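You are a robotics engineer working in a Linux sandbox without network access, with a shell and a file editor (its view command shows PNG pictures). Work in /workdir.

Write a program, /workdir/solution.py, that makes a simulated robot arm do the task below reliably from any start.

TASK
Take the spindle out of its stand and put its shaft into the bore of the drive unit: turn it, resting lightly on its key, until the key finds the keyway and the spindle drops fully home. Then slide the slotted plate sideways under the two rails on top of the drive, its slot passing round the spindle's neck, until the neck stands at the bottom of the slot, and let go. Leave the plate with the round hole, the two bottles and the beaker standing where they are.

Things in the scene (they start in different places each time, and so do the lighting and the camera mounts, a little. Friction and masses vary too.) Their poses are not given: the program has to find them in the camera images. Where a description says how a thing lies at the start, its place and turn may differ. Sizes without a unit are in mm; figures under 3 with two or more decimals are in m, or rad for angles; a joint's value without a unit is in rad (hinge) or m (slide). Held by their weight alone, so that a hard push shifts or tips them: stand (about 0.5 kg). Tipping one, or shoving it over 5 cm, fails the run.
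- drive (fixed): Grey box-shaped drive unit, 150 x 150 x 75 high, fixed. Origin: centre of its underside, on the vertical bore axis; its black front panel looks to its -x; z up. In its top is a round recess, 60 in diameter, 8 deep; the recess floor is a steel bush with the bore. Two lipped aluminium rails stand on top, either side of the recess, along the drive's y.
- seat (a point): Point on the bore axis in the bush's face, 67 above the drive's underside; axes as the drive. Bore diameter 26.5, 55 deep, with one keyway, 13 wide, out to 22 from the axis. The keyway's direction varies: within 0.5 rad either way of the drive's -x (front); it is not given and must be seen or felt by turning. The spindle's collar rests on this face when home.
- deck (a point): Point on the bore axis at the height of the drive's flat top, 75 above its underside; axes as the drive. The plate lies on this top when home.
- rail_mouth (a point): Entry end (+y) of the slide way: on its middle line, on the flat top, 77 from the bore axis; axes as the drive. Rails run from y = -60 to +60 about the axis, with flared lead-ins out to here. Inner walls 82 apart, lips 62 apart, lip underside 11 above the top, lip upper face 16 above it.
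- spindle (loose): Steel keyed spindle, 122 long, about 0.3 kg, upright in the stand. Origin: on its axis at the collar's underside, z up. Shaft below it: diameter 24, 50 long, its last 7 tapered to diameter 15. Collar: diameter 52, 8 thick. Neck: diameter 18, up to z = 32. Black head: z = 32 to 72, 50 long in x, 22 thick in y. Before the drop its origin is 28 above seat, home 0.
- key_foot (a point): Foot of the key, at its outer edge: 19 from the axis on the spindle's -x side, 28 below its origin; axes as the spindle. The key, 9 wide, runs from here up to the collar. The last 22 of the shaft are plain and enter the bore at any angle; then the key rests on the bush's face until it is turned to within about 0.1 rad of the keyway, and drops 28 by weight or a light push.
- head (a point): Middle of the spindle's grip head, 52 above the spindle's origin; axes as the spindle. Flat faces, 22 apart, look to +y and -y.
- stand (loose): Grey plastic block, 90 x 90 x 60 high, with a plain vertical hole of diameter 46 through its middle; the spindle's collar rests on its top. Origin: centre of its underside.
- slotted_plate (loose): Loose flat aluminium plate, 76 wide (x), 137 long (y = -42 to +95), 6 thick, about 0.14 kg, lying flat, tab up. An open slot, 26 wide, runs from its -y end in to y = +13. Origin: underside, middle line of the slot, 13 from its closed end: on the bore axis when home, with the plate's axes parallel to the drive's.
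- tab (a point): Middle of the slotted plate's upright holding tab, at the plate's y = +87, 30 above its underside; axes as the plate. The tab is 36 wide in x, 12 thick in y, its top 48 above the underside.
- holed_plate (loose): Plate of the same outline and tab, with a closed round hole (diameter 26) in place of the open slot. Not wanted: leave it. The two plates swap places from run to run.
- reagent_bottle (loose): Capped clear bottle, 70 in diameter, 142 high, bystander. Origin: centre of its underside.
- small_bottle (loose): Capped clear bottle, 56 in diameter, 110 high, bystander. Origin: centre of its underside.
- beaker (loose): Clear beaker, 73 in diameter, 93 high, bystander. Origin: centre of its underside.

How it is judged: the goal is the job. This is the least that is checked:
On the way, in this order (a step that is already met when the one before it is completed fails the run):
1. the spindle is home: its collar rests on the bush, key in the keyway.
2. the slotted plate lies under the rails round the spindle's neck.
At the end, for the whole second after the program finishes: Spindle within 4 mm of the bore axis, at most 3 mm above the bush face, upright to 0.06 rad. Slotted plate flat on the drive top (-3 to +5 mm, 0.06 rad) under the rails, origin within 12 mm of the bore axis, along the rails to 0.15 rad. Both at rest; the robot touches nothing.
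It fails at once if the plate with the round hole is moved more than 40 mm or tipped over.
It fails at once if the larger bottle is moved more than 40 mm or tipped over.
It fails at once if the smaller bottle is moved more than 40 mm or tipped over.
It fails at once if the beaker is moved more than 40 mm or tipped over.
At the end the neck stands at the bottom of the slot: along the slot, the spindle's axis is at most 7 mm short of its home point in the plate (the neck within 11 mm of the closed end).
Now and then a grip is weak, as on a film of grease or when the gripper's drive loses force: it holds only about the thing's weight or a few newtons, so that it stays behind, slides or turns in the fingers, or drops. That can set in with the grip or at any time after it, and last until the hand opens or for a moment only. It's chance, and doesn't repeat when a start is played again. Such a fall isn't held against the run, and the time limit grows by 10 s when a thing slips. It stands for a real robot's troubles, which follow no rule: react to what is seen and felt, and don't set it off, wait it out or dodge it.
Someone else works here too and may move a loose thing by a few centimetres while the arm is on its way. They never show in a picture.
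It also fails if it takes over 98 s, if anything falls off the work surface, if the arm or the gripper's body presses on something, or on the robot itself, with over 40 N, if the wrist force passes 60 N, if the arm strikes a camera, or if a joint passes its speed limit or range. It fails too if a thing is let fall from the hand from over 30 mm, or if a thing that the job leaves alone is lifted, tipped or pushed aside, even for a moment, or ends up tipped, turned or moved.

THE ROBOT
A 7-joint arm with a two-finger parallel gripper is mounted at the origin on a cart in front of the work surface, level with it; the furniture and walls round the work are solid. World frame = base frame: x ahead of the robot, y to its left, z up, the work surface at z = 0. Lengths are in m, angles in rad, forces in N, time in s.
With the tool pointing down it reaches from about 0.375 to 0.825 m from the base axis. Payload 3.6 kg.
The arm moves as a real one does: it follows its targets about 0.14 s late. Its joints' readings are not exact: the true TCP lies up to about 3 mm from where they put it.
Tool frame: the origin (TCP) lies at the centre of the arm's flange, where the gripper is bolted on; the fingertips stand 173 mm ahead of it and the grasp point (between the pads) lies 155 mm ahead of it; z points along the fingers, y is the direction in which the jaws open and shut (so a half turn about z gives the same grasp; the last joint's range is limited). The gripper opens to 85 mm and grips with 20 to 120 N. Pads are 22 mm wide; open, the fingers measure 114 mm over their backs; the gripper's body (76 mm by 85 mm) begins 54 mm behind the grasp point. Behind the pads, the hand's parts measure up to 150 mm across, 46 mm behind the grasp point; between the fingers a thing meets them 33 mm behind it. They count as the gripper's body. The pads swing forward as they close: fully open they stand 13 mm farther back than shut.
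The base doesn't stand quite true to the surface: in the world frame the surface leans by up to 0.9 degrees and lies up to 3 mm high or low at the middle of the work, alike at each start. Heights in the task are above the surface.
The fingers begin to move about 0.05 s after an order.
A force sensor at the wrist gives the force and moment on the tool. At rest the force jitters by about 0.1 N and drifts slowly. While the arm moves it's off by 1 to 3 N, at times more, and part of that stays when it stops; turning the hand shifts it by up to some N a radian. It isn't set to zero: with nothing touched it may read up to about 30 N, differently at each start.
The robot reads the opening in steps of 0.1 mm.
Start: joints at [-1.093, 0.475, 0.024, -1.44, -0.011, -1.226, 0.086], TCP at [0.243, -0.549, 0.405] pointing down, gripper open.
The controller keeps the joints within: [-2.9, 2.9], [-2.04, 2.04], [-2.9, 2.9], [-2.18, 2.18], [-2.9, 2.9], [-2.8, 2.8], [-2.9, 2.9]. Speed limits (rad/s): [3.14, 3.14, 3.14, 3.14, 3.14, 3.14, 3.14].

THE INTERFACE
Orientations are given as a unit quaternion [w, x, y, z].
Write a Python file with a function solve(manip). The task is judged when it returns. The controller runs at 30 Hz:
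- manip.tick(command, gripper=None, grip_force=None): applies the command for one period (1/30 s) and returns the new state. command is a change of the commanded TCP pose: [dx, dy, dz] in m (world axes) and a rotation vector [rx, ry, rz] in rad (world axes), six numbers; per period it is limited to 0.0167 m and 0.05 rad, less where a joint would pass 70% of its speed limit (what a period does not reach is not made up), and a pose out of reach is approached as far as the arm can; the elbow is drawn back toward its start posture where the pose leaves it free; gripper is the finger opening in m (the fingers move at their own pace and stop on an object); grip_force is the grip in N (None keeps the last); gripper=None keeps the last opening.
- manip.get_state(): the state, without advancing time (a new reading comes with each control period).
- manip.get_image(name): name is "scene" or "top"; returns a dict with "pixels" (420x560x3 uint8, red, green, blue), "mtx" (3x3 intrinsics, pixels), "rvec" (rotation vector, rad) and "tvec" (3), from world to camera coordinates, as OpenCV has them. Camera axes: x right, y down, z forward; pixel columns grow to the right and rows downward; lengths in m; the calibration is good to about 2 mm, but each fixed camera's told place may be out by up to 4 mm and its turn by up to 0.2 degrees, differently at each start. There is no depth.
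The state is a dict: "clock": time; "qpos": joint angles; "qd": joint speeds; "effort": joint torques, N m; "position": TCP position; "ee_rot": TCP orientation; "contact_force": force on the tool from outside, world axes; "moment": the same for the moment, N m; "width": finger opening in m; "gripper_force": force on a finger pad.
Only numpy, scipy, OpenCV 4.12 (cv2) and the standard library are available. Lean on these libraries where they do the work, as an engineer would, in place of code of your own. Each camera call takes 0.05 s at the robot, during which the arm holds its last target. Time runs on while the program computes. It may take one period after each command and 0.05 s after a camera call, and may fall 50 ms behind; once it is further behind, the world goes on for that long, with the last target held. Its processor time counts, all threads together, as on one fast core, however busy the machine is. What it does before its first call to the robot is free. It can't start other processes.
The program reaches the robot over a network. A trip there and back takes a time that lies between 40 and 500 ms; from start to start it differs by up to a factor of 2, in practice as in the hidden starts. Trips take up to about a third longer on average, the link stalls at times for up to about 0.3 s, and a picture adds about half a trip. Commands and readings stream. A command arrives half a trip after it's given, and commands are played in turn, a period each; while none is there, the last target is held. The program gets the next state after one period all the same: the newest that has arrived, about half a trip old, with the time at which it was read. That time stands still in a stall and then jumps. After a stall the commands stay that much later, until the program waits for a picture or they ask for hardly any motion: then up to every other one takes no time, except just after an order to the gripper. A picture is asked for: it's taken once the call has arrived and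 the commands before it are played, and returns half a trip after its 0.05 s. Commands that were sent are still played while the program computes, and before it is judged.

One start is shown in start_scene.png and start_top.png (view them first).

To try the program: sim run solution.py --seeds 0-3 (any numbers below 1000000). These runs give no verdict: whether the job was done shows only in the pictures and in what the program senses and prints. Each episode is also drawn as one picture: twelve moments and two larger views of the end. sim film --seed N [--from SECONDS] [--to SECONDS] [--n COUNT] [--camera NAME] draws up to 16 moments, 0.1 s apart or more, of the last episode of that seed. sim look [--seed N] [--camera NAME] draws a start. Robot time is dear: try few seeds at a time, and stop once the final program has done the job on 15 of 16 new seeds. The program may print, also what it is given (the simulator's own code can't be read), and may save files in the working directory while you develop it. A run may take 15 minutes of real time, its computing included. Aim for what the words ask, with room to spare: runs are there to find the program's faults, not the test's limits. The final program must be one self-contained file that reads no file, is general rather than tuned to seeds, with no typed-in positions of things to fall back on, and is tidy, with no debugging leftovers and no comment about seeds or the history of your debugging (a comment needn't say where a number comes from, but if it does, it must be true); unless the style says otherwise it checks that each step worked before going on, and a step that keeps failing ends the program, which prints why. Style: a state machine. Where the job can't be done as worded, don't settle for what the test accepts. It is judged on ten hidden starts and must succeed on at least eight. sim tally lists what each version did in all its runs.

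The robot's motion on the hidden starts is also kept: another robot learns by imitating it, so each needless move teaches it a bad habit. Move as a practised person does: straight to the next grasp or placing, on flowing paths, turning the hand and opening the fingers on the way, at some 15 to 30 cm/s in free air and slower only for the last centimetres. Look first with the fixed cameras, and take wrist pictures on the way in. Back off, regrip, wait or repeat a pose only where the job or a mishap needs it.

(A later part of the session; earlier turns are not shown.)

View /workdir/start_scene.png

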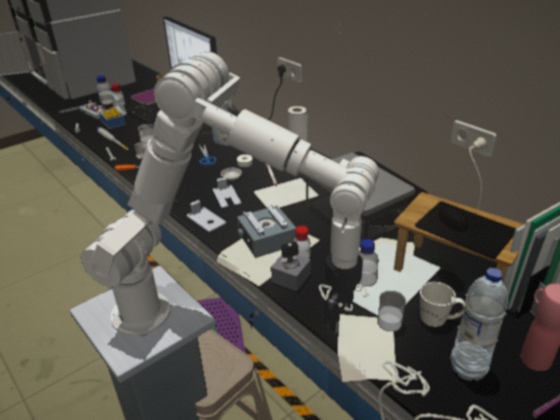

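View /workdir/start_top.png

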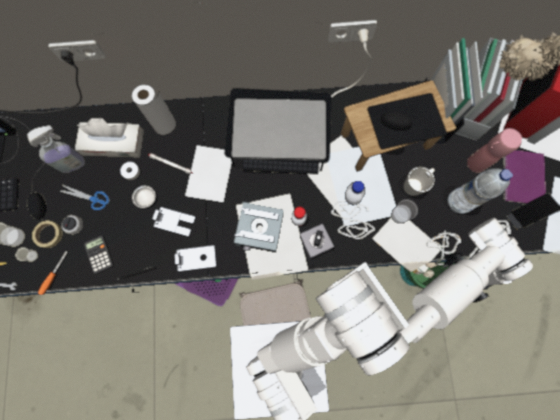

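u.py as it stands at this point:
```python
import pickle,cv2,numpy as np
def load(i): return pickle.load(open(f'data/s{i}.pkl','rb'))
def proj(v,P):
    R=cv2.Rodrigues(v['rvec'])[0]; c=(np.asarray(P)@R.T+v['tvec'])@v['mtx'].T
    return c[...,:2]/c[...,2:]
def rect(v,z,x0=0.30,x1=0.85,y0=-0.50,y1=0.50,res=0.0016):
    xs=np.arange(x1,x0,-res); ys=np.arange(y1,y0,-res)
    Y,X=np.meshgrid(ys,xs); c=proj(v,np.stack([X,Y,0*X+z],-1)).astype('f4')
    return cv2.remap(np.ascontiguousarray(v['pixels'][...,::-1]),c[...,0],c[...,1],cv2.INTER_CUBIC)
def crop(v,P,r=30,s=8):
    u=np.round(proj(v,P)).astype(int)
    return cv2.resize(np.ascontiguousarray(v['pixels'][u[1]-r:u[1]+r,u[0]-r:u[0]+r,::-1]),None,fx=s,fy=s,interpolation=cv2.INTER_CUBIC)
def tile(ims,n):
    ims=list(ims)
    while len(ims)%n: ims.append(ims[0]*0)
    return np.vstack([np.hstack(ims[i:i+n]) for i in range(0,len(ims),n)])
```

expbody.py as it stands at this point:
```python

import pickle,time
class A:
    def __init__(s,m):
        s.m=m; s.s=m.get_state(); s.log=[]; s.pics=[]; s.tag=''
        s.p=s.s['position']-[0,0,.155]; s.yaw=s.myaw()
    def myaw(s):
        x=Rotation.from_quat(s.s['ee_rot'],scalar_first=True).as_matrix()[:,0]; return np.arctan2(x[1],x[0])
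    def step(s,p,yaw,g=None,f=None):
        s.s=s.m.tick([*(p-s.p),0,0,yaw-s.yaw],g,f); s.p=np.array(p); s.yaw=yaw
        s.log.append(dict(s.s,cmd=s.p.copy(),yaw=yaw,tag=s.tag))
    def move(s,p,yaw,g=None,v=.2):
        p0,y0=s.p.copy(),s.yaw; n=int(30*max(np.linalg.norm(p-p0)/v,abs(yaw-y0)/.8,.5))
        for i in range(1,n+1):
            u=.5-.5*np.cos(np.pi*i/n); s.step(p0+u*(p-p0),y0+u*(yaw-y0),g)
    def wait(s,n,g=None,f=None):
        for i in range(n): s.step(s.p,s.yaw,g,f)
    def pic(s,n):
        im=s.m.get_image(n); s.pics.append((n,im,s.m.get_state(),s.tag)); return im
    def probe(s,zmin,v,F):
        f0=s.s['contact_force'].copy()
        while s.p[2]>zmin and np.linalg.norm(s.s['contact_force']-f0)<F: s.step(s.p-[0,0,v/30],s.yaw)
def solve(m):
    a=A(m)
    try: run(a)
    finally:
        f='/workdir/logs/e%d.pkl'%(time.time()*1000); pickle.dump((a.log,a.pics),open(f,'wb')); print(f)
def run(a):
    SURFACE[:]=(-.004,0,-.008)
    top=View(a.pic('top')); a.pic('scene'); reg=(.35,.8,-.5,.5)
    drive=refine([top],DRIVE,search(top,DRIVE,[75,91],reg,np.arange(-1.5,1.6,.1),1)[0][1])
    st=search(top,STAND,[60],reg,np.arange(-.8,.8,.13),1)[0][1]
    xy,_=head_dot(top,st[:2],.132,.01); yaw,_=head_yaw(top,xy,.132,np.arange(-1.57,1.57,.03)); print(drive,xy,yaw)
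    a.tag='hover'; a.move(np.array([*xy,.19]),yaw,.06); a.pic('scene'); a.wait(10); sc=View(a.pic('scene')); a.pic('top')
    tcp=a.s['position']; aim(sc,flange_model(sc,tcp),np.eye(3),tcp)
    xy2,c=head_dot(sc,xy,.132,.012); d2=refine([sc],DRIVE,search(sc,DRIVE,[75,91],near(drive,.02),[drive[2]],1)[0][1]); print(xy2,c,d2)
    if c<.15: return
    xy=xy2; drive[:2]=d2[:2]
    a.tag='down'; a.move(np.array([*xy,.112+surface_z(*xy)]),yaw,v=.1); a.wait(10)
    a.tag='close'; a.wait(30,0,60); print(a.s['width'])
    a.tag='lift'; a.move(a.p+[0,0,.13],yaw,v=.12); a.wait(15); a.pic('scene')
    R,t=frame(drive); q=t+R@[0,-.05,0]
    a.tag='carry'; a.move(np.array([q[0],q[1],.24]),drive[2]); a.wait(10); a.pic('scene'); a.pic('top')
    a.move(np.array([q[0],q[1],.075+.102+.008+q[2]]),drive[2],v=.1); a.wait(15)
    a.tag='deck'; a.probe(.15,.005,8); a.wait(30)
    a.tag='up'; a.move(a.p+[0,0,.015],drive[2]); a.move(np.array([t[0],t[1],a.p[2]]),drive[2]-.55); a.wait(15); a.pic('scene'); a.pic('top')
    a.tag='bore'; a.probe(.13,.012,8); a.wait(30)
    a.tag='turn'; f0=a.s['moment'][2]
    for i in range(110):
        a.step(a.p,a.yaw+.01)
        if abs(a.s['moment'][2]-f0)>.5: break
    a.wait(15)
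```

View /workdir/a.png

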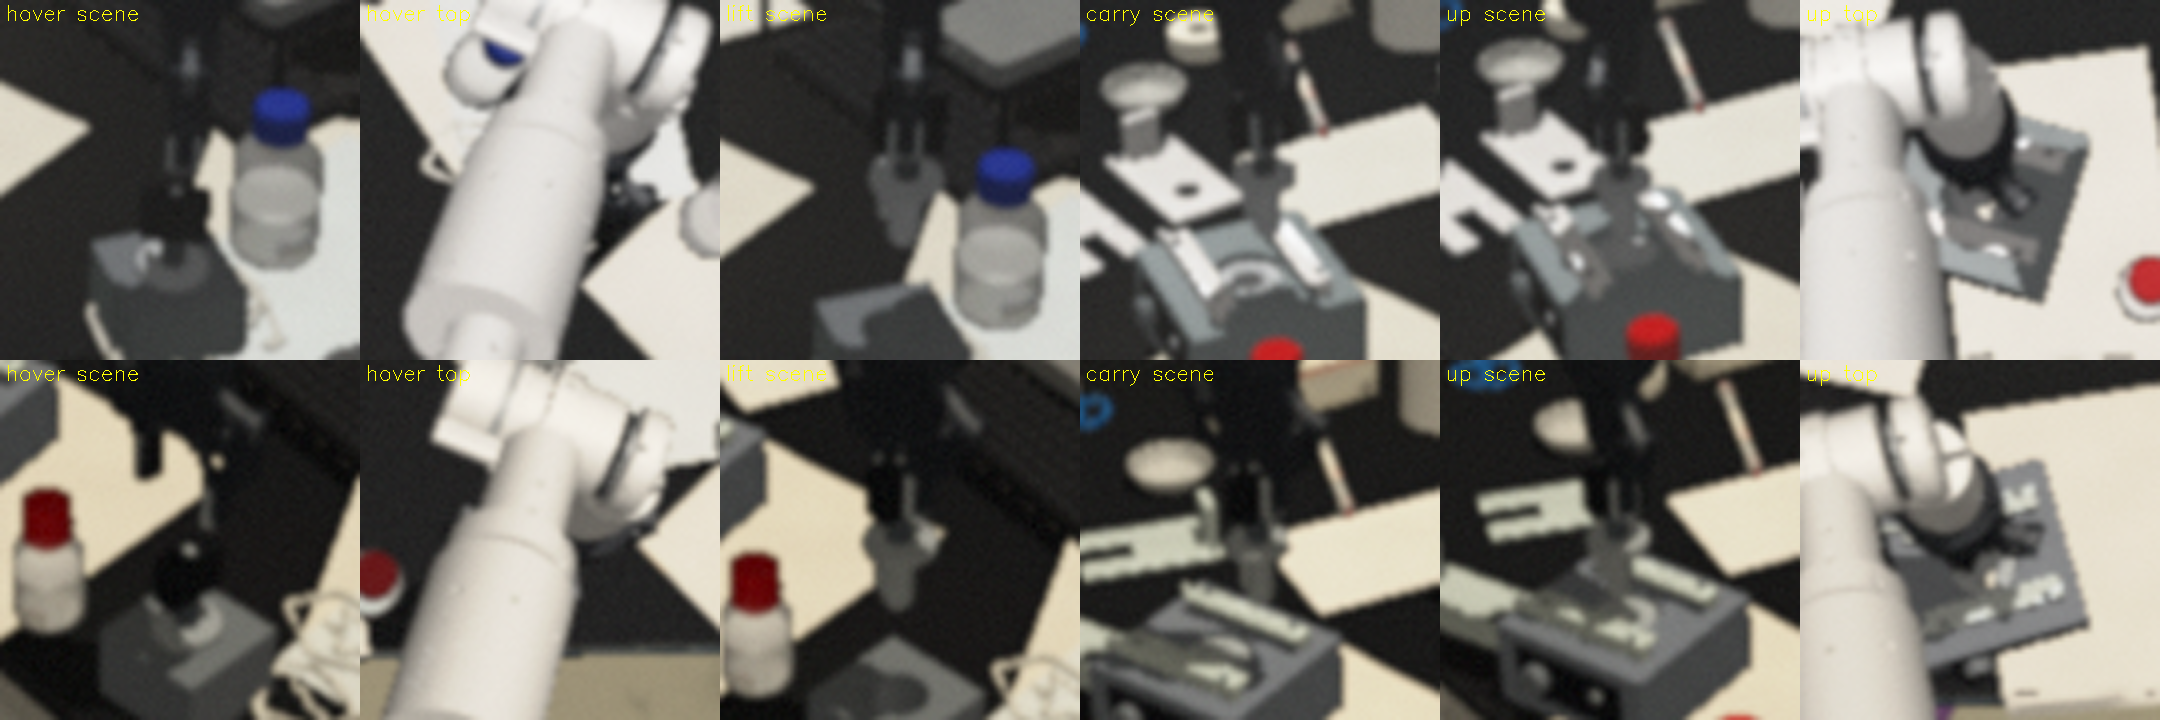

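```bash
cd /workdir; python3 - <<'E'
s=open('expbody.py').read(); s=s[:s.index('def run(a)')]+'''def run(a):
    for xy in ((.386,-.2),(.61,-.12),(.53,.42),(.385,.38)):
        a.tag='go'; a.move(np.array([a.p[0],a.p[1],.17]),a.yaw,0); a.move(np.array([*xy,.17]),0,0,v=.3); a.move(np.array([*xy,.026]),0); a.wait(12); a.pic('scene')
        a.tag='probe'; a.probe(0,.005,3); s=a.s; print((s['position']+.173*Rotation.from_quat(s['ee_rot'],scalar_first=True).as_matrix()[:,2]).round(4))
'''
open('exp.py','w').write(open('vis.py').read()+s)
E
sim run exp.py --seeds 0
```

```text
seed 0: ran (24.36 s)
  peaks (forces smoothed over 0.04 s; joint_speed as a share of its limit): {'wrist_N': 24.4, 'joint_speed': 0.37}
  printed:
    [ 3.840e-01 -2.016e-01  2.000e-04]
    [ 0.608  -0.1216  0.0011]
    [ 0.5279  0.4184 -0.0018]
    [ 0.383   0.3784 -0.0024]
    /workdir/logs/e1799218310268.pkl
seed 0 drawn, picture: /workdir/pics/film_21_0.png
1 run
```

```bash
cd /workdir; cat > solution.py <<'E'
"""Seat a keyed spindle in a drive unit and lock it with a slotted plate.

Things are found by fitting edge models to the two fixed cameras; the last
millimetres of each fit are made by feel. A pose is (x, y, yaw) on the work
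surface. Models are drawn in mm; everything else is in m, rad, N and s.
"""
from collections import Counter, deque, namedtuple

import cv2
import numpy as np
from scipy.optimize import least_squares
from scipy.spatial.transform import Rotation

cv2.setNumThreads(1)

MM = 1e-3
DT = 1 / 30
UP = np.array([0.0, 0.0, 1.0])

# The cell. The surface's plane in the robot's frame was measured by touch.
SURFACE_Z0, SURFACE_SLOPE = -0.0028, np.array([0.0055, -0.0045])
LEAN = Rotation.from_rotvec([SURFACE_SLOPE[1], -SURFACE_SLOPE[0], 0]).as_matrix()
WORK_AREA = (0.33, 0.80, -0.52, 0.52)

# The robot.
START_TCP = np.array([0.243, -0.549, 0.405])
GRASP_REACH = 0.155            # from the TCP to the grasp point
WRIST_RANGE = 2.7              # hand's yaw either way of the arm's bearing
SPEED, LIFT_SPEED, TURN_SPEED, RAMP_TIME = 0.28, 0.22, 1.15, 0.45
GRIP_FORCE, LIGHT_GRIP_FORCE = 70.0, 20.0
BUMP_FORCE = 20.0

# The parts.
STAND_TOP, SEAT, DECK = 0.060, 0.067, 0.075
HEAD_MIDDLE, HEAD_TOP, HEAD_THICKNESS = 0.052, 0.072, 0.022
SHAFT_LENGTH, KEY_DROP, KEYWAY_RANGE = 0.050, 0.028, 0.5
TAB_Y, TAB_GRASP, TAB_THICKNESS, TAB_WIDTH = 0.087, 0.036, 0.012, 0.036
NOSE_Y = -0.042                # the plate's open end
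SLOT_BOTTOM = -0.004           # plate's origin along the rails when the neck bottoms
SLIDE_START, SLIDE_LIFT = 0.130, 0.0027

MAX_VISITS = 5


# ---------------------------------------------------------------- geometry

def wrap(angle, period=2 * np.pi):
    return (angle + period / 2) % period - period / 2


def turn(yaw):
    c, s = np.cos(yaw), np.sin(yaw)
    return np.array([[c, -s, 0], [s, c, 0], [0, 0, 1.0]])


def above(xy, height=0.0):
    """World point(s) at a height over the work surface."""
    xy = np.asarray(xy)[..., :2]
    z = SURFACE_Z0 + xy @ SURFACE_SLOPE + height
    return np.concatenate([xy, z[..., None]], axis=-1)


def frame(pose, height=0.0):
    return LEAN @ turn(pose[2]), above(pose, height)


def moved_by(pose, x=0.0, y=0.0):
    """The pose shifted along its own axes."""
    return pose + turn(pose[2]) @ [x, y, 0]


def distance(a, b):
    return np.hypot(a[0] - b[0], a[1] - b[1])


def around(xy, reach):
    return xy[0] - reach, xy[0] + reach, xy[1] - reach, xy[1] + reach


def beyond(value, band):
    """The part of a value that lies outside a dead band."""
    return value - np.clip(value, -band, band)


# ------------------------------------------------------------------ models

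class Model:
    """Points along a thing's edges, and the boxes that may hide them."""

    def __init__(self, edges, boxes=(), spacing=5):
        points, tangents = [], []
        for p, q in np.array(edges, float):
            length = np.linalg.norm(q - p)
            count = max(1, int(length / spacing))
            points += [p + (q - p) * (i + 0.5) / count for i in range(count)]
            tangents += [(q - p) / length] * count
        self.points, self.tangents = np.array(points) * MM, np.array(tangents)
        boxes = np.array(boxes, float).reshape(-1, 1, 3, 2)
        self.low, self.high = (boxes[..., 0] + 0.3) * MM, (boxes[..., 1] - 0.3) * MM

    def visible_from(self, eye):
        ray = eye - self.points
        a, b = (self.low - self.points) / ray, (self.high - self.points) / ray
        enter, leave = np.minimum(a, b).max(2), np.maximum(a, b).min(2)
        return ~(np.maximum(enter, 0) < leave).any(0)


def rectangle(x0, x1, y0, y1):
    return [(x0, y0), (x1, y0), (x1, y1), (x0, y1)]


def circle(radius, count):
    return [(radius * np.cos(a), radius * np.sin(a))
            for a in np.linspace(0, 2 * np.pi, count, endpoint=False)]


def rim(corners, z):
    points = [(x, y, z) for x, y in corners]
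    return list(zip(points, points[1:] + points[:1]))


def posts(corners, z0, z1):
    return [((x, y, z0), (x, y, z1)) for x, y in corners]


def plate_model(edges):
    tab = rectangle(-18, 18, 81, 93)
    return Model(edges + rim(tab, 48) + posts(tab, 10, 44), [(-18, 18, 81, 93, 0, 48)])


def flange_model(bearing):
    """Outline of the arm's white flange as seen from a bearing, about the TCP."""
    def at(radius, angle, z):
        return radius * np.cos(bearing + angle), radius * np.sin(bearing + angle), z
    arc = [at(26, a, 0) for a in np.linspace(-1.4, 1.4, 21)]
    sides = [(at(r, a, z0), at(r, a, z1))
             for a in (-1.55, 1.55) for r, z0, z1 in ((26, 2, 14), (29, 30, 80))]
    return Model(list(zip(arc, arc[1:])) + sides, spacing=4)


SLOTTED = plate_model(rim([(-38, -42), (-13, -42), (-13, 13), (13, 13), (13, -42),
                           (38, -42), (38, 95), (-38, 95)], 6))
HOLED = plate_model(rim(rectangle(-38, 38, -42, 95), 6) + rim(circle(13, 16), 6))
DRIVE = Model(rim(rectangle(-75, 75, -75, 75), 75) + posts(rectangle(-75, 75, -75, 75), 5, 70)
              + rim(circle(30, 24), 75)
              + [((x, -55, 91), (x, 55, 91)) for x in (-51, -31, 31, 51)]
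              + [((33 * s, -60, 91), (49 * s, -60, 91)) for s in (-1, 1)],
              [(-75, 75, -75, 75, 0, 75), (31, 51, -60, 60, 75, 91), (-51, -31, -60, 60, 75, 91)])
STAND = Model(rim(rectangle(-45, 45, -45, 45), 60) + posts(rectangle(-45, 45, -45, 45), 5, 55),
              [(-45, 45, -45, 45, 0, 60)])
HEAD_CORNERS = np.array([(x, y, z) for x, y in rectangle(-25, 25, -11, 11) for z in (32, 72)]) * MM


# ------------------------------------------------------------------ vision

class View:
    """One picture with its camera's calibration."""

    CELL = 3 * MM
    DIRECTIONS = 16

    def __init__(self, shot):
        self.image = shot["pixels"].astype(np.float32)
        self.K = np.asarray(shot["mtx"])
        self.R = Rotation.from_rotvec(np.ravel(shot["rvec"])).as_matrix()
        self.eye = -self.R.T @ np.ravel(shot["tvec"])

    def project(self, points):
        c = (points - self.eye) @ (self.K @ self.R).T
        return c[..., :2] / c[..., 2:]

    def sample(self, pixels):
        return cv2.remap(self.image, pixels.astype(np.float32), None, cv2.INTER_CUBIC,
                         borderMode=cv2.BORDER_REPLICATE)

    def shade(self, pixels):
        """Log brightness, so that contrasts hold in shadow too."""
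        return np.log(np.maximum(self.sample(pixels).mean(-1), 0) + 15)

    def plan(self, xs, ys, height):
        """Pixel of each cell of a grid laid at a height over the surface."""
        return self.project(above(np.dstack(np.meshgrid(xs, ys)), height))

    def direction_maps(self, xs, ys, height):
        """For each edge direction, how well each cell agrees (-100 to 100)."""
        picture = self.sample(self.plan(xs, ys, height))
        gx = cv2.Sobel(picture, -1, 1, 0, scale=1 / 8)
        gy = cv2.Sobel(picture, -1, 0, 1, scale=1 / 8)
        xx, yy, xy = (cv2.transform(g, np.ones((1, 3))) for g in (gx * gx, gy * gy, gx * gy))
        scale = 100 / (xx + yy + 9)
        doubled = np.linspace(0, 2 * np.pi, self.DIRECTIONS, False, dtype=np.float32)[:, None, None]
        return (np.cos(doubled) * ((yy - xx) * scale)
                - np.sin(doubled) * (2 * xy * scale)).astype(np.int16)

    def search(self, model, area, yaws, count=1):
        """The best few (score, pose) of a model's level edges within an area."""
        level = abs(model.tangents[:, 2]) < 0.5
        points, tangents = model.points[level][::2], model.tangents[level][::2]
        spots = (points[:, 0] + 1j * points[:, 1]) / self.CELL
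        angles = np.arctan2(tangents[:, 1], tangents[:, 0])
        pad = int(abs(spots).max()) + 2
        xs = np.arange(area[0] - pad * self.CELL, area[1] + pad * self.CELL, self.CELL)
        ys = np.arange(area[2] - pad * self.CELL, area[3] + pad * self.CELL, self.CELL)
        shape = len(ys) - 2 * pad, len(xs) - 2 * pad
        heights, layer = np.unique(points[:, 2].round(4), return_inverse=True)
        maps = np.lib.stride_tricks.sliding_window_view(
            np.stack([self.direction_maps(xs, ys, h) for h in heights]), shape, (2, 3))
        scores = np.empty((len(yaws), *shape), np.int16)
        for i, yaw in enumerate(yaws):
            cells = np.round(spots * np.exp(1j * yaw)) + pad * (1 + 1j)
            bins = np.round((angles + yaw) * self.DIRECTIONS / np.pi).astype(int) % self.DIRECTIONS
            scores[i] = maps[layer, bins, cells.imag.astype(int), cells.real.astype(int)].sum(
                0, dtype=np.int16)
        found = []
        for _ in range(count):
            i, y, x = np.unravel_index(scores.argmax(), scores.shape)
            found.append((scores[i, y, x] / (100 * len(points)),
                          np.array([xs[x + pad], ys[y + pad], yaws[i]])))
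            alike = abs(wrap(np.asarray(yaws) - yaws[i])) < 0.4
            scores[alike, max(0, y - 7):y + 8, max(0, x - 7):x + 8] = -1
        return found

    def edges(self, model, R, t, reach):
        """Looks across each model edge, up to `reach` pixels, for the picture's edge.

        Returns the model points, their pixels, the normals, the offsets and weights.
        """
        seen = model.visible_from((self.eye - t) @ R)
        world = model.points[seen] @ R.T + t
        pixels = self.project(world)
        along = self.project(world + MM * model.tangents[seen] @ R.T) - pixels
        length = np.linalg.norm(along, axis=1)
        along /= length[:, None]
        normals = along[:, ::-1] * [-1, 1]
        steps = np.arange(-4, 4.01, 0.5)
        across = pixels[:, None] + steps[:, None] * normals[:, None]
        a, b = (self.sample(across + side * along[:, None]) for side in (0.7, -0.7))
        slope = np.linalg.norm((a + b)[:, 2:] - (a + b)[:, :-2], axis=2) / 2
        left, mid, right, steps = slope[:, :-2], slope[:, 1:-1], slope[:, 2:], steps[2:-2]
        peaks = (mid >= left) & (mid > right) & (abs(steps) <= reach)
        best = (peaks * np.sqrt(mid) * np.exp(-0.5 * (steps / reach) ** 2)).argmax(1)
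        rows = np.arange(len(best))
        left, mid, right, peaks = (v[rows, best] for v in (left, mid, right, peaks))
        offsets = steps[best] + 0.25 * peaks * (left - right) / np.minimum(left - 2 * mid + right, -1e-6)
        crosswise = np.linalg.norm(a - b, axis=2)[rows, best + 2] / 1.4
        weights = peaks * mid ** 2 / (mid ** 2 + 4 * crosswise ** 2 + 60)
        return (model.points[seen], pixels, normals, offsets,
                weights * np.minimum(1, 1.5 * length / length.max()))

    def refine(self, model, pose, height=0.0):
        for reach in (2.0, 1.2):
            points, pixels, normals, offsets, weights = self.edges(model, *frame(pose, height), reach)

            def misfit(trial):
                R, t = frame(trial, height)
                shift = ((self.project(points @ R.T + t) - pixels) * normals).sum(1)
                return (shift - offsets) * np.sqrt(weights)
            pose = least_squares(misfit, pose, loss="soft_l1", f_scale=0.25 * reach,
                                 x_scale=[MM, MM, 0.02], max_nfev=5).x
        return pose

    def support(self, model, pose, height=0.0):
        """Share of the model's edges that the picture bears out."""
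        *_, offsets, weights = self.edges(model, *frame(pose, height), 1.5)
        return np.mean(weights * np.exp(-offsets ** 2))

    def locate(self, model, pose, reach, swing=0.0):
        """(score, pose) of a model that lies near a known pose."""
        yaws = pose[2] + np.arange(-swing, swing + 0.01, 0.1)
        score, rough = self.search(model, around(pose, reach), yaws)[0]
        return score, self.refine(model, rough)

    def aim_at_flange(self, tcp):
        """Turns the calibration so that the flange is seen where the arm holds it."""
        toward = self.eye - tcp
        model = flange_model(np.arctan2(toward[1], toward[0]))
        for reach in (3.0, 2.0, 1.2):
            _, _, normals, offsets, weights = self.edges(model, LEAN, tcp, reach)
            du, dv = least_squares(lambda d: (normals @ d - offsets) * np.sqrt(weights), [0, 0],
                                   loss="cauchy", f_scale=0.4 * reach).x / self.K[0, 0]
            self.R = Rotation.from_rotvec([-dv, du, 0]).as_matrix() @ self.R

    def head_dot(self, xy, base, reach):
        """(contrast, xy) of the bright dot on the black head of an upright spindle."""
        steps = np.arange(-reach - 3 * MM, reach + 3.5 * MM, MM)
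        pixels = self.plan(xy[0] + steps, xy[1] + steps, base + HEAD_TOP)
        centre = cv2.GaussianBlur(self.shade(pixels), (0, 0), 1.5)
        ring = np.max([self.shade(pixels + d) for d in circle(2.6, 8)], axis=0)
        _, contrast, _, (i, j) = cv2.minMaxLoc((centre - ring)[3:-3, 3:-3])
        di, dj = cv2.minMaxLoc(centre[j:j + 7, i:i + 7])[3]
        return contrast, xy[:2] + steps[[i + di, j + dj]]

    def head_yaw(self, xy, base):
        """Yaw, within a quarter turn of straight ahead, of the head's dark outline."""
        def darkness(yaw):
            R, t = frame([*xy, yaw], base)
            hull = cv2.convexHull(self.project(HEAD_CORNERS @ R.T + t).astype(np.float32))[:, 0]
            sides = np.roll(hull, -1, 0) - hull
            lengths = np.linalg.norm(sides, axis=1)
            outward = (sides[:, ::-1] * [1, -1] / lengths[:, None])[:, None]
            spots = hull[:, None] + sides[:, None] * np.linspace(0.1, 0.9, 9)[:, None]
            return np.average((self.shade(spots + outward) - self.shade(spots - outward)).mean(1),
                              weights=lengths)
        return max(np.arange(-np.pi / 2, np.pi / 2, 0.04), key=darkness)

    def cap(self, channel, height):
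        """Where the bottle cap of a colour (0 red, 2 blue) stands, or None."""
        xs, ys = (np.arange(*WORK_AREA[i:i + 2], self.CELL) for i in (0, 2))
        picture = self.sample(self.plan(xs, ys, height))
        excess = picture[..., channel] - 1.5 * np.delete(picture, channel, 2).max(2)
        _, best, _, (i, j) = cv2.minMaxLoc(cv2.blur(excess, (9, 9)))
        return np.array([xs[i], ys[j], 0.0]) if best > 5 else None


DOT_CONTRAST = 0.12


def find_drive(top):
    score, pose = top.search(DRIVE, WORK_AREA, np.arange(-1.5, 1.55, 0.1))[0]
    return top.refine(DRIVE, pose) if score > 0.55 else None


def find_stand(view, area, yaws):
    """Poses of the stand and of the spindle's axis in it, or None."""
    best, found = 0.0, None
    for score, pose in view.search(STAND, area, yaws, 6):
        contrast, xy = view.head_dot(pose, STAND_TOP, 0.010)
        if contrast > DOT_CONTRAST and score + min(contrast, 0.3) > best:
            best, found = score + min(contrast, 0.3), (pose, xy)
    return found and (view.refine(STAND, found[0]), found[1])


def find_plates(top, drive):
    """Poses of the slotted and the holed plate; None for one that isn't seen."""
    def middle(pose):
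        return moved_by(pose, y=0.0265)

    yaws = np.arange(-np.pi, np.pi, 0.1)
    fits = []
    for model, other, count in ((SLOTTED, HOLED, 8), (HOLED, SLOTTED, 4)):
        for score, pose in top.search(model, WORK_AREA, yaws, count):
            if distance(middle(pose), drive) > 0.11:
                pose = top.refine(model, pose)
                support = top.support(model, pose)
                if support > top.support(other, pose):
                    fits.append((score + support, model, pose))
    plates = {}
    for merit, model, pose in sorted(fits, key=lambda fit: -fit[0]):
        if merit > 0.8 and all(distance(middle(pose), middle(p)) > 0.07 for p in plates.values()):
            plates.setdefault(model, pose)
    return plates.get(SLOTTED), plates.get(HOLED)


# ------------------------------------------------------------------- paths

Obstacle = namedtuple("Obstacle", "pose half_x half_y height")


def hand_points(opening):
    """Outermost low points of the hand about the grasp point, z up."""
    tiers = ((0, 0, -18), (11, opening / MM / 2 + 15, -18), (20, 50, 15), (20, 75, 40), (38, 43, 50))
    return np.array([(sx * x, sy * y, z) for x, y, z in tiers
                     for sx in (-1, 1) for sy in (-1, 0, 1)]) * MM


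def clear_heights(xy, yaws, body, obstacles, floor, margin=0.012):
    """Lowest grasp point heights at which the body passes over all obstacles."""
    spots = (xy @ [1, 1j])[:, None] + np.exp(1j * yaws)[:, None] * (body[:, :2] @ [1, 1j])
    ground = np.full(spots.shape, floor)
    for pose, half_x, half_y, height in obstacles:
        local = (spots - complex(*pose[:2])) * np.exp(-1j * pose[2])
        over = (abs(local.real) < half_x + margin) & (abs(local.imag) < half_y + margin)
        ground[over] = np.maximum(ground[over], height + margin)
    return above(xy)[:, 2] + (ground - body[:, 2]).max(1)


def progress(cruise_time):
    """Share of a move done after each period, with smooth ramps at both ends."""
    ramp = np.hanning(int(RAMP_TIME / DT * min(1, 0.4 + cruise_time / RAMP_TIME)) + 2)[1:-1]
    speed = np.convolve(np.ones(max(1, int(np.ceil(cruise_time / DT)))), ramp)
    return np.cumsum(speed) / speed.sum()


def plan_path(start, goal, body, obstacles, floor):
    """Rows (x, y, z, yaw): a rise, a crossing and a descent, overlapped as far as is safe."""
    def played(share, first, count):
        return np.pad(share, (first, max(0, count - first - len(share))),
                      constant_values=(0, 1))[:count]

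    cross = progress(max(distance(start, goal) / SPEED, abs(goal[3] - start[3]) / TURN_SPEED))
    rows = start + cross[:, None] * (goal - start)
    needed = clear_heights(rows[:, :2], rows[:, 3], body, obstacles, floor)
    sweep = distance(start, goal) + 0.1 * abs(goal[3] - start[3])
    needed[np.minimum(cross, 1 - cross) * sweep < 1.5 * MM] = -np.inf
    top = max(needed.max(), start[2], goal[2])
    rise, fall = (progress((top - end[2]) / LIFT_SPEED) for end in (start, goal))

    def heights(fall_from, count):
        return (start[2] + (top - start[2]) * played(rise, 0, count)
                - (top - goal[2]) * played(fall, fall_from, count))

    def safe(cross_from, fall_from):
        return (heights(fall_from, cross_from + len(cross))[cross_from:] > needed - 1e-6).all()

    never = len(rise) + len(cross)
    cross_from = next(i for i in range(len(rise) + 1) if safe(i, never))
    earliest = max(0, cross_from + len(cross) - len(fall))
    fall_from = next(i for i in range(earliest, never + 1) if safe(cross_from, i))
    count = max(len(rise), cross_from + len(cross), fall_from + len(fall))
    rows = start + played(cross, cross_from, count)[:, None] * (goal - start)
    rows[:, 2] = heights(fall_from, count)
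    return rows


# --------------------------------------------------------------------- arm

class Failure(Exception):
    """The job can't go on."""


class Slipped(Exception):
    """The held thing has left the fingers."""


class Bumped(Exception):
    """A move through free air met something."""


class Arm:
    """Drives the grasp point and the hand's yaw, square to the work surface."""

    def __init__(self, manip):
        self.manip = manip
        self.state = manip.get_state()
        self.fresh = True
        self.held_width = None
        self.wrenches = deque([self.raw_wrench()], maxlen=5)
        self.zero = self.raw_wrench()
        yaw = self.actual()[3]
        self.target = np.array([*(START_TCP - GRASP_REACH * UP), yaw])
        self.tcp, self.axes = START_TCP, turn(yaw)

    def actual(self):
        """Measured (x, y, z, yaw)."""
        R = Rotation.from_quat(self.state["ee_rot"], scalar_first=True).as_matrix()
        return np.array([*(self.state["position"] + GRASP_REACH * R[:, 2]),
                         np.arctan2(R[1, 0], R[0, 0])])

    def raw_wrench(self):
        return np.concatenate([self.state["contact_force"], self.state["moment"]])

    def tare(self):
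        self.zero = np.mean(self.wrenches, axis=0)

    def wrench(self):
        """Force and moment since the last tare, over the two newest readings."""
        return np.mean(list(self.wrenches)[-2:], axis=0) - self.zero

    def step(self, target, opening=None, force=None):
        axes = LEAN @ turn(target[3])
        tcp = target[:3] + GRASP_REACH * axes[:, 2]
        spin = Rotation.from_matrix(axes @ self.axes.T).as_rotvec()
        clock = self.state["clock"]
        self.state = self.manip.tick([*(tcp - self.tcp), *spin], opening, force)
        self.target, self.tcp, self.axes = np.array(target), tcp, axes
        self.fresh = self.state["clock"] > clock
        if self.fresh:
            self.wrenches.append(self.raw_wrench())
        if self.held_width and self.state["width"] < self.held_width - 0.005:
            self.held_width = None
            raise Slipped

    def creep(self, velocity):
        """One period of a move by feel; it holds still while the readings stall."""
        self.step(self.target + np.asarray(velocity) * DT * self.fresh)

    def hold(self, seconds, opening=None, force=None):
        for _ in range(round(seconds / DT)):
            self.step(self.target, opening, force)

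    def follow(self, rows, opening=None, limit=BUMP_FORCE):
        """Plays a path; on a bump it returns to just short of where it was felt."""
        self.tare()
        for i, row in enumerate(rows):
            self.step(row, opening)
            force = self.wrench()[:3]
            if np.linalg.norm(force) > limit:
                away = self.actual()[:3] + 0.005 * force / np.linalg.norm(force) - self.target[:3]
                for _ in range(5):
                    self.step(self.target + [*(away / 5), 0])
                self.hold(0.4)
                raise Bumped

    def line(self, goal, speed, opening=None, limit=BUMP_FORCE):
        change = goal - self.target
        share = progress(max(np.linalg.norm(change[:3]) / speed, abs(change[3]) / TURN_SPEED))
        self.follow(self.target + share[:, None] * change, opening, limit)

    def grip(self, width):
        """Closes the hand; True if it holds something of that width firmly."""
        self.hold(0.1)
        for _ in range(round(1.5 / DT)):
            self.step(self.target, 0.0, GRIP_FORCE)
            if self.state["gripper_force"] > 0.6 * GRIP_FORCE:
                break
        if abs(self.state["width"] - width) < 0.003 and self.state["gripper_force"] > LIGHT_GRIP_FORCE:
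            self.held_width = width
        return self.held_width is not None

    def release(self, opening):
        self.held_width = None
        self.hold(0.25, opening)

    def look(self, name):
        view = View(self.manip.get_image(name))
        self.state = self.manip.get_state()
        return view


# --------------------------------------------------------------------- job

class Job:
    """The state machine: each state is a method that returns the next state."""

    SPINDLE_OPENING = 0.052
    BORE_TRIES = [(0, 0), (0, 0.006), (0, -0.006), (0.006, 0), (-0.006, 0)]

    def __init__(self, manip):
        self.arm = Arm(manip)
        self.visits = Counter()
        self.trouble = "no reason noted"
        self.calibration = {}
        self.bore_misses = 0
        self.spindle_seated = False

    def run(self):
        state = self.survey
        while state is not None:
            self.visits[state.__name__] += 1
            if self.visits[state.__name__] > MAX_VISITS:
                raise Failure(f"{state.__name__} keeps failing: {self.trouble}")
            try:
                state = state()
            except Slipped:
                state = self.retry(self.recover_plate if self.spindle_seated
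                                   else self.recover_spindle, "it slipped out of the fingers")
            except Bumped:
                state = self.retry(self.after_bump(state), "the hand met something on its way")

    def retry(self, state, trouble):
        self.trouble = trouble
        print(f"{self.arm.state['clock']:.1f} s: {trouble}; going to {state.__name__}")
        return state

    def after_bump(self, state):
        if self.arm.held_width:
            return self.set_plate_down if self.spindle_seated else self.carry_spindle
        return self.approach_plate if self.spindle_seated else self.approach_spindle

    # Helpers shared by the states.

    def look(self, name):
        view = self.arm.look(name)
        view.R, view.eye = self.calibration.get(name, (view.R, view.eye))
        return view

    def obstacles(self):
        things = [Obstacle(self.drive, 0.077, 0.077, 0.091),
                  Obstacle(self.stand, 0.045, 0.045, STAND_TOP), *self.bottles]
        if self.holed is not None:
            things.append(Obstacle(moved_by(self.holed, y=TAB_Y), 0.018, 0.006, 0.048))
        if self.spindle_seated or not self.arm.held_width:
            things.append(Obstacle(self.spindle, 0.026, 0.026, self.spindle_base + HEAD_TOP))
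        return things

    def travel(self, point, yaw, opening=None, load=(), floor=0.06):
        body = np.vstack([hand_points(opening or self.arm.state["width"]), *load])
        rows = plan_path(self.arm.target, np.array([*point, yaw]), body, self.obstacles(), floor)
        self.arm.follow(rows, opening)

    def align_cameras(self, scene):
        """Ties the scene camera to the arm by the flange, and the top one to it by the drive."""
        scene.aim_at_flange(self.arm.state["position"])
        self.first_scene.R = scene.R
        shift = (self.first_scene.locate(DRIVE, self.drive, 0.018)[1] - self.drive) * [1, 1, 0]
        if np.linalg.norm(shift) > 0.016:
            raise Failure("the two cameras disagree about the drive")
        self.calibration = {"scene": (scene.R, scene.eye),
                            "top": (self.first_top.R, self.first_top.eye + shift)}
        for pose in (self.drive, self.stand, self.spindle, self.plate):
            pose += shift
        self.plate_in_scene = self.first_scene.locate(SLOTTED, self.plate, 0.009)[1]

    def give_way(self):
        """Velocity (x, y, yaw) that relieves the side load on a shaft in the bore."""
        mx, my, mz = self.arm.wrench()[3:]
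        side_force = np.array([-my, mx]) / (GRASP_REACH + HEAD_MIDDLE + 0.035)
        return (*np.clip(0.35 * MM * beyond(side_force, 1.2), -0.005, 0.005),
                0.2 * beyond(mz, 0.15))

    def lower_shaft(self, heights, speeds):
        """Lowers the spindle at a speed set by height; True if it comes to rest on something."""
        arm, rested = self.arm, 0
        deadline = arm.state["clock"] + 10
        while arm.state["clock"] < deadline:
            vx, vy, spin = self.give_way()
            push, z = arm.wrench()[2], arm.target[2]
            side_load = np.linalg.norm(arm.wrench()[3:5]) / 0.24
            if push > 2.5 + 0.8 * side_load or push > 15:
                rested += 1
                vz = 0.3 * MM * max(0, push - 7)
                if rested > 3:
                    return True
            elif z <= heights[0]:
                if arm.actual()[2] < z + 0.001:
                    return False
                vz = 0
            else:
                rested, vz = 0, -np.interp(z, heights, speeds)
            arm.creep([vx, vy, vz, spin])
        return True

    def plate_load(self):
        """Points of the held plate about the grasp point."""
        points = SLOTTED.points[::3] * [1, 1, 0] - [0, TAB_Y, TAB_GRASP]
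        return [points @ turn(-self.plate_grip).T]

    def choose_plate_grip(self):
        """Picks the hand's turn against the plate: across the tab's flats if it can."""
        tab = moved_by(self.plate, y=TAB_Y)
        self.plate[2] = tab[2] = self.drive[2] + wrap(self.plate[2] - self.drive[2])
        stops = [tab, moved_by(self.drive, y=SLIDE_START + TAB_Y), moved_by(self.drive, y=TAB_Y)]
        options = []
        for quarter in range(-3, 4):
            grip, width = quarter * np.pi / 2, TAB_WIDTH if quarter % 2 else TAB_THICKNESS
            if all(abs(yaw + grip - np.arctan2(y, x)) < WRIST_RANGE for x, y, yaw in stops):
                lowest = clear_heights(tab[None, :2], tab[2:] + grip, hand_points(width + 0.026),
                                       self.obstacles(), 0.0, margin=0.004)[0]
                cramped = max(0, lowest - above(tab, self.plate_base + TAB_GRASP)[2])
                cost = abs(tab[2] + grip - self.arm.target[3]) + 4 * (quarter % 2) + 1000 * cramped
                options.append((cost, grip, width))
        if not options:
            raise Failure("no grip on the plate's tab is within the wrist's range")
        _, self.plate_grip, self.tab_span = min(options)
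        self.plate_opening = self.tab_span + 0.026

    # The spindle.

    def survey(self):
        top = self.first_top = self.look("top")
        self.first_scene = self.look("scene")
        self.drive = find_drive(top)
        if self.drive is None:
            return self.retry(self.survey, "the drive is not seen")
        found = find_stand(top, WORK_AREA, np.arange(-np.pi / 4, np.pi / 4, 0.13))
        if found is None:
            return self.retry(self.survey, "the spindle is not seen in its stand")
        self.stand, xy = found
        self.spindle, self.spindle_base = np.array([*xy, top.head_yaw(xy, STAND_TOP)]), STAND_TOP
        self.plate, self.holed = find_plates(top, self.drive)
        self.plate_base = 0.0
        if self.plate is None:
            return self.retry(self.survey, "the slotted plate is not seen")
        self.bottles = []
        for channel, radius, height in ((0, 0.028, 0.110), (2, 0.035, 0.142)):
            pose = top.cap(channel, height)
            reach = radius + 0.03 if pose is not None else np.inf
            self.bottles.append(Obstacle(self.drive if pose is None else pose, reach, reach, height))
        return self.approach_spindle

    def approach_spindle(self):
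        """Goes over the spindle and looks whether it still stands there."""
        self.travel(above(self.spindle, self.spindle_base + HEAD_TOP + 0.060), self.spindle[2],
                    self.SPINDLE_OPENING)
        scene = self.look("scene")
        if not self.calibration:
            self.align_cameras(scene)
        contrast, xy = scene.head_dot(self.spindle, self.spindle_base, 0.007)
        if contrast > DOT_CONTRAST:
            self.spindle[:2] = (self.spindle[:2] + xy) / 2
            return self.grasp_spindle
        yaws = self.stand[2] + np.arange(-0.6, 0.61, 0.1)
        found = find_stand(scene, around(self.stand, 0.08), yaws)
        if found is None:
            return self.retry(self.recover_spindle, "the spindle is not where it was")
        stand, xy = found
        self.stand, self.spindle = stand, np.array([*xy, self.spindle[2] + stand[2] - self.stand[2]])
        return self.retry(self.grasp_spindle, "the stand has been moved")

    def grasp_spindle(self):
        arm = self.arm
        self.travel_down(above(self.spindle, self.spindle_base + HEAD_MIDDLE), self.spindle[2], 0.03)
        if not arm.grip(HEAD_THICKNESS):
            arm.release(self.SPINDLE_OPENING)
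            return self.retry(self.approach_spindle, "no firm grip on the spindle's head")
        self.hang = arm.actual()[2] - above(self.spindle, self.spindle_base)[2]
        return self.carry_spindle

    def travel_down(self, point, yaw, straight):
        """Descends to a grasp, lined up over it for the last `straight` of the way."""
        start, goal = self.arm.target, np.array([*point, yaw])
        side = progress(max(distance(start, goal) / 0.15, abs(yaw - start[3]) / TURN_SPEED))
        down = progress((start[2] - goal[2]) / 0.15)
        lined_up = np.searchsorted(down, 1 - straight / (start[2] - goal[2]))
        down = np.pad(down, (max(0, len(side) - lined_up), 0))
        side = np.pad(side, (0, len(down) - len(side)), mode="edge")
        self.arm.follow(start + np.c_[side, side, down, side] * (goal - start))

    def carry_spindle(self):
        """Brings the shaft's tip over the bore, the key at one end of the keyway's range."""
        self.sweep = 1 if self.arm.target[3] < self.drive[2] else -1
        aim = moved_by(self.drive, *self.BORE_TRIES[self.bore_misses % len(self.BORE_TRIES)])
        shaft = [(x * MM, y * MM, -self.hang - SHAFT_LENGTH) for x, y in circle(19, 8)]
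        self.travel(above(aim, SEAT + SHAFT_LENGTH + self.hang + 0.005),
                    self.drive[2] - self.sweep * (KEYWAY_RANGE - 0.05), load=shaft)
        return self.enter_bore

    def enter_bore(self):
        arm = self.arm
        arm.hold(0.1)
        arm.tare()
        home = above(self.drive, SEAT + self.hang)[2]
        key, tip = home + KEY_DROP, home + SHAFT_LENGTH
        rests = self.lower_shaft([key - 0.003, key + 0.002, key + 0.005, tip - 0.007, tip - 0.003],
                                 [0.004, 0.004, 0.018, 0.018, 0.009])
        if not rests:
            self.key_height = key
            return self.seat_spindle
        if arm.actual()[2] > tip - 0.005:
            self.bore_misses += 1
            return self.retry(self.carry_spindle, "the shaft stands beside the bore")
        self.key_height = arm.actual()[2]
        return self.find_keyway

    def find_keyway(self):
        """Turns the spindle, resting lightly on its key, until the key sinks in."""
        arm, unloaded = self.arm, 0
        deadline = arm.state["clock"] + 14
        while arm.state["clock"] < deadline:
            push, drag = arm.wrench()[2], -self.sweep * arm.wrench()[5]
            if arm.actual()[2] < self.key_height - 0.002 or drag > 0.6:
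                return self.seat_spindle
            if self.sweep * (arm.target[3] - self.drive[2]) > KEYWAY_RANGE + 0.15:
                self.sweep = -self.sweep
            unloaded = unloaded + 1 if push < 2 else 0
            vx, vy, _ = self.give_way()
            vz = -0.005 if unloaded > 4 else 0.12 * MM * (push - 7)
            arm.creep([vx, vy, vz, 0 if unloaded else 0.42 * self.sweep])
        self.bore_misses += 1
        return self.retry(self.carry_spindle, "the key finds no keyway")

    def seat_spindle(self):
        arm = self.arm
        home = self.key_height - KEY_DROP
        rests = self.lower_shaft([home - 0.003, home + 0.002, home + 0.006], [0.005, 0.005, 0.025])
        if rests and arm.actual()[2] > self.key_height - 0.003:
            return self.retry(self.find_keyway, "the key is not in the keyway yet")
        self.spindle, self.spindle_base = arm.actual()[[0, 1, 3]], SEAT
        self.drive[:2] = self.spindle[:2]
        arm.release(self.SPINDLE_OPENING - 0.01)
        self.spindle_seated = True
        return self.approach_plate

    def recover_spindle(self):
        raise Failure("the spindle is lost")

    # The plate.

    def approach_plate(self):
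        """Goes over the plate's tab, and looks at the spindle and the plate."""
        self.choose_plate_grip()
        tab = moved_by(self.plate, y=TAB_Y)
        self.travel(above(tab, self.plate_base + TAB_GRASP + 0.065), tab[2] + self.plate_grip,
                    self.plate_opening)
        scene = self.look("scene")
        print("dot", scene.head_dot(self.drive, SEAT, 0.007), self.drive)
        score, pose = scene.locate(SLOTTED, self.plate_in_scene, 0.07, 0.5)
        change = pose - self.plate_in_scene
        change[2] = wrap(change[2])
        print("plate", score, change.round(4))
        if np.linalg.norm(change * [1, 1, 0.08]) > 0.006:
            self.plate, self.plate_in_scene = self.plate + change, pose
            return self.retry(self.approach_plate, "the plate has been moved")
        return self.grasp_plate

    def grasp_plate(self):
        arm = self.arm
        tab = moved_by(self.plate, y=TAB_Y)
        self.travel_down(above(tab, self.plate_base + TAB_GRASP), tab[2] + self.plate_grip, 0.035)
        if not arm.grip(self.tab_span):
            arm.release(self.plate_opening)
            return self.retry(self.approach_plate, "no firm grip on the plate's tab")
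        self.hang = arm.actual()[2] - above(tab, self.plate_base)[2]
        return self.carry_plate

    def carry_plate(self):
        start = moved_by(self.drive, y=SLIDE_START + TAB_Y)
        self.travel(above(start, DECK + SLIDE_LIFT + self.hang), self.drive[2] + self.plate_grip,
                    load=self.plate_load(), floor=0.055)
        return self.slide_plate

    def slide_plate(self):
        """Feeds the plate under the rails until the neck meets the bottom of the slot."""
        arm = self.arm
        axes, origin = frame(self.drive)

        def left(point):
            return (point[:3] - origin) @ axes[:, 1] - TAB_Y

        arm.hold(0.1)
        arm.tare()
        places = np.array([2, 12, 86, 97]) * MM
        speeds = [0.006, 0.06, 0.06, 0.02]
        deadline = arm.state["clock"] + 15
        while arm.state["clock"] < deadline:
            side, against, lift = arm.wrench()[:3] @ axes
            if against > 3.5 + 0.7 * (abs(side) + abs(lift)) or against > 15:
                break
            forward = np.interp(left(arm.target), places, speeds)
            if left(arm.target) < SLOT_BOTTOM - 0.007:
                if left(arm.actual()) < left(arm.target) + 0.0015:
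                    break
                forward = 0
            give = np.clip(0.5 * MM * beyond(np.array([side, lift]), 1.5), -0.006, 0.006)
            arm.creep([*(axes @ [give[0], -forward, 0.5 * give[1]]), 0])
        reached = left(arm.actual())
        print("slide", reached, against)
        ease = axes[:, 1] * (reached - left(arm.target))
        arm.step(arm.target + [*ease, 0])
        if reached > SLOT_BOTTOM + 0.006:
            return self.retry(self.set_plate_down, "the plate is blocked on its way in")
        return self.let_go

    def let_go(self):
        arm = self.arm
        arm.line(arm.target - [0, 0, SLIDE_LIFT - 0.0005, 0], 0.02)
        arm.release(self.plate_opening)
        arm.line(arm.target + [0, 0, 0.07, 0], LIFT_SPEED)
        self.look("scene")
        return None

    def set_plate_down(self):
        raise Failure("the plate is blocked")

    def recover_plate(self):
        raise Failure("the plate is lost")


def solve(manip):
    try:
        Job(manip).run()
        print("Done: the spindle is home and the plate is locked round its neck.")
    except Failure as reason:
        print(f"Stopped: {reason}")
E
cat > wrap.py <<'E'

_solve=solve
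def solve(manip):
    import pickle,time,sys
    log=[];pics=[];last={}
    def job():
        f=sys._getframe()
        while f and not (f.f_code.co_name=='run' and 'state' in f.f_locals): f=f.f_back
        return (f.f_locals['self'],f.f_locals['state'].__name__) if f else (None,'')
    class W:
        def get_state(s): return manip.get_state()
        def tick(s,c,g=None,f=None):
            st=manip.tick(c,g,f); j,n=job(); last['j']=j
            log.append(dict(st,cmd=j.arm.target[:3].copy(),yaw=j.arm.target[3],tag=n,zero=j.arm.zero.copy())); return st
        def get_image(s,n):
            im=manip.get_image(n); j,t=job()
            pics.append((n,im,manip.get_state(),t,{k:np.copy(v) for k,v in vars(j).items() if isinstance(v,(np.ndarray,float))})); return im
    try: _solve(W())
    finally:
        t=None; o=[]
        for s in log:
            if s['tag']!=t: t=s['tag']; o.append([t,s['clock'],0])
            o[-1][2]=max(o[-1][2],np.linalg.norm(s['contact_force']-s['zero'][:3]))
        print(' '.join('%s@%.1f(%.0fN)'%tuple(a) for a in o))
        pics.append(('top',manip.get_image('top'),manip.get_state(),'end',{})); pics.append(('scene',manip.get_image('scene'),manip.get_state(),'end',{}))
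        f='/workdir/logs/r%d.pkl'%(time.time()*1e6); pickle.dump((log,pics),open(f,'wb')); print('LOG',f)
E
cat > go.sh <<'E'
cat solution.py $2 wrap.py > dev.py; sim run dev.py --seeds $1 > out.txt
awk '/^seed [0-9]+:/{s=$2; sub(":","",s)} /LOG/{system("mv " $2 " logs/L" s ".pkl")}' out.txt; grep -vE "LOG|printed:|drawn" out.txt; grep drawn out.txt | head -1
E
cat > t7.py <<'E'
from u import load; from solution import *; import time
for i in range(18):
    top=View(load(i)['top']); t0=time.process_time(); d=find_drive(top); st=find_stand(top,WORK_AREA,np.arange(-np.pi/4,np.pi/4,.13)); y=top.head_yaw(st[1],.06); p,h=find_plates(top,d)
    r=lambda a:None if a is None else a.round(3)
    print(i,r(d),r(st[1]),round(y,2),r(p),r(h),r(top.cap(0,.11)),r(top.cap(2,.142)),round(time.process_time()-t0,2))
E
OMP_NUM_THREADS=1 python3 t7.py
```

```text
0 [ 0.474  0.051 -0.287] [ 0.493 -0.316] -0.81 [ 0.459  0.272 -0.058] [ 0.578  0.284 -0.118] [ 0.39  -0.091  0.   ] [ 0.618 -0.301  0.   ] 0.25
1 [0.44  0.094 0.268] [ 0.406 -0.26 ] 0.03 [ 0.526  0.374 -1.953] [0.408 0.241 0.313] [ 0.384 -0.127  0.   ] [ 0.624 -0.304  0.   ] 0.19
2 [ 0.593 -0.034 -0.249] [ 0.498 -0.334] -0.09 [0.554 0.228 3.078] [0.433 0.302 0.289] [ 0.402 -0.082  0.   ] [ 0.612 -0.262  0.   ] 0.2
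3 [ 0.488 -0.052  0.055] [ 0.539 -0.356] 0.91 [ 0.46   0.319 -0.022] [0.633 0.282 0.015] [0.393 0.08  0.   ] [ 0.63  -0.265  0.   ] 0.2
4 [ 0.49   0.072 -0.256] [ 0.451 -0.382] -0.69 [0.603 0.339 2.935] [ 0.426  0.302 -0.314] [ 0.369 -0.049  0.   ] [ 0.612 -0.292  0.   ] 0.2
5 [ 0.574 -0.031 -0.129] [ 0.388 -0.195] 0.39 [0.459 0.256 2.819] [ 0.659  0.277 -0.147] [0.387 0.044 0.   ] [ 0.606 -0.307  0.   ] 0.2
6 [ 0.553 -0.04  -0.073] [ 0.555 -0.245] 0.39 [ 0.521  0.207 -1.83 ] [0.529 0.403 0.287] [0.411 0.014 0.   ] [ 0.678 -0.292  0.   ] 0.2
7 [ 0.582  0.052 -0.165] [ 0.519 -0.253] -0.33 [0.498 0.324 1.22 ] [ 0.606  0.258 -0.329] [ 0.393 -0.037  0.   ] [ 0.615 -0.301  0.   ] 0.23
8 [0.491 0.046 0.169] [ 0.493 -0.359] -0.41 [0.669 0.163 0.661] [ 0.429  0.244 -0.343] [ 0.375 -0.07   0.   ] [ 0.606 -0.295  0.   ] 0.22
9 [0.527 0.03  0.165] [ 0.457 -0.366] -0.33 [0.637 0.318 0.772] [0.459 0.266 0.43 ] [ 0.402 -0.028  0.   ] [ 0.648 -0.28   0.   ] 0.21
10 [ 0.544 -0.134 -0.21 ] [ 0.408 -0.266] 0.27 [0.449 0.359 2.012] [0.607 0.285 0.319] [ 0.42  -0.079  0.   ] [ 0.588 -0.283  0.   ] 0.21
11 [ 0.514  0.044 -0.282] [ 0.588 -0.254] 0.27 [ 0.502  0.221 -1.308] [0.653 0.291 0.247] [ 0.387 -0.055  0.   ] [ 0.57  -0.373  0.   ] 0.21
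12 [ 0.535  0.128 -0.193] [ 0.557 -0.181] 0.19 [0.476 0.339 0.046] [0.62 0.29 0.24] [0.411 0.023 0.   ] [ 0.612 -0.313  0.   ] 0.2
13 [ 0.503  0.046 -0.14 ] [ 0.497 -0.216] 0.11 [0.505 0.386 0.129] [ 0.396  0.256 -0.093] [ 0.414 -0.1    0.   ] [ 0.66 -0.31  0.  ] 0.21
14 [0.508 0.085 0.216] [ 0.539 -0.392] -0.69 [0.63  0.311 1.196] [ 0.434  0.28  -0.054] [0.378 0.053 0.   ] [ 0.615 -0.283  0.   ] 0.22
15 [ 0.536  0.026 -0.269] [ 0.392 -0.265] 0.59 [ 0.482  0.272 -2.246] [0.544 0.414 0.447] [ 0.378 -0.052  0.   ] [ 0.6   -0.274  0.   ] 0.22
16 [ 0.528 -0.056 -0.091] [ 0.461 -0.252] 0.47 [ 0.522  0.227 -2.11 ] [ 0.488  0.398 -0.012] [ 0.378 -0.106  0.   ] [ 0.597 -0.28   0.   ] 0.22
17 [ 0.469 -0.105 -0.081] [ 0.438 -0.317] -0.61 [ 0.409  0.286 -0.141] [ 0.601  0.269 -0.048] [0.405 0.068 0.   ] [ 0.612 -0.337  0.   ] 0.21
```

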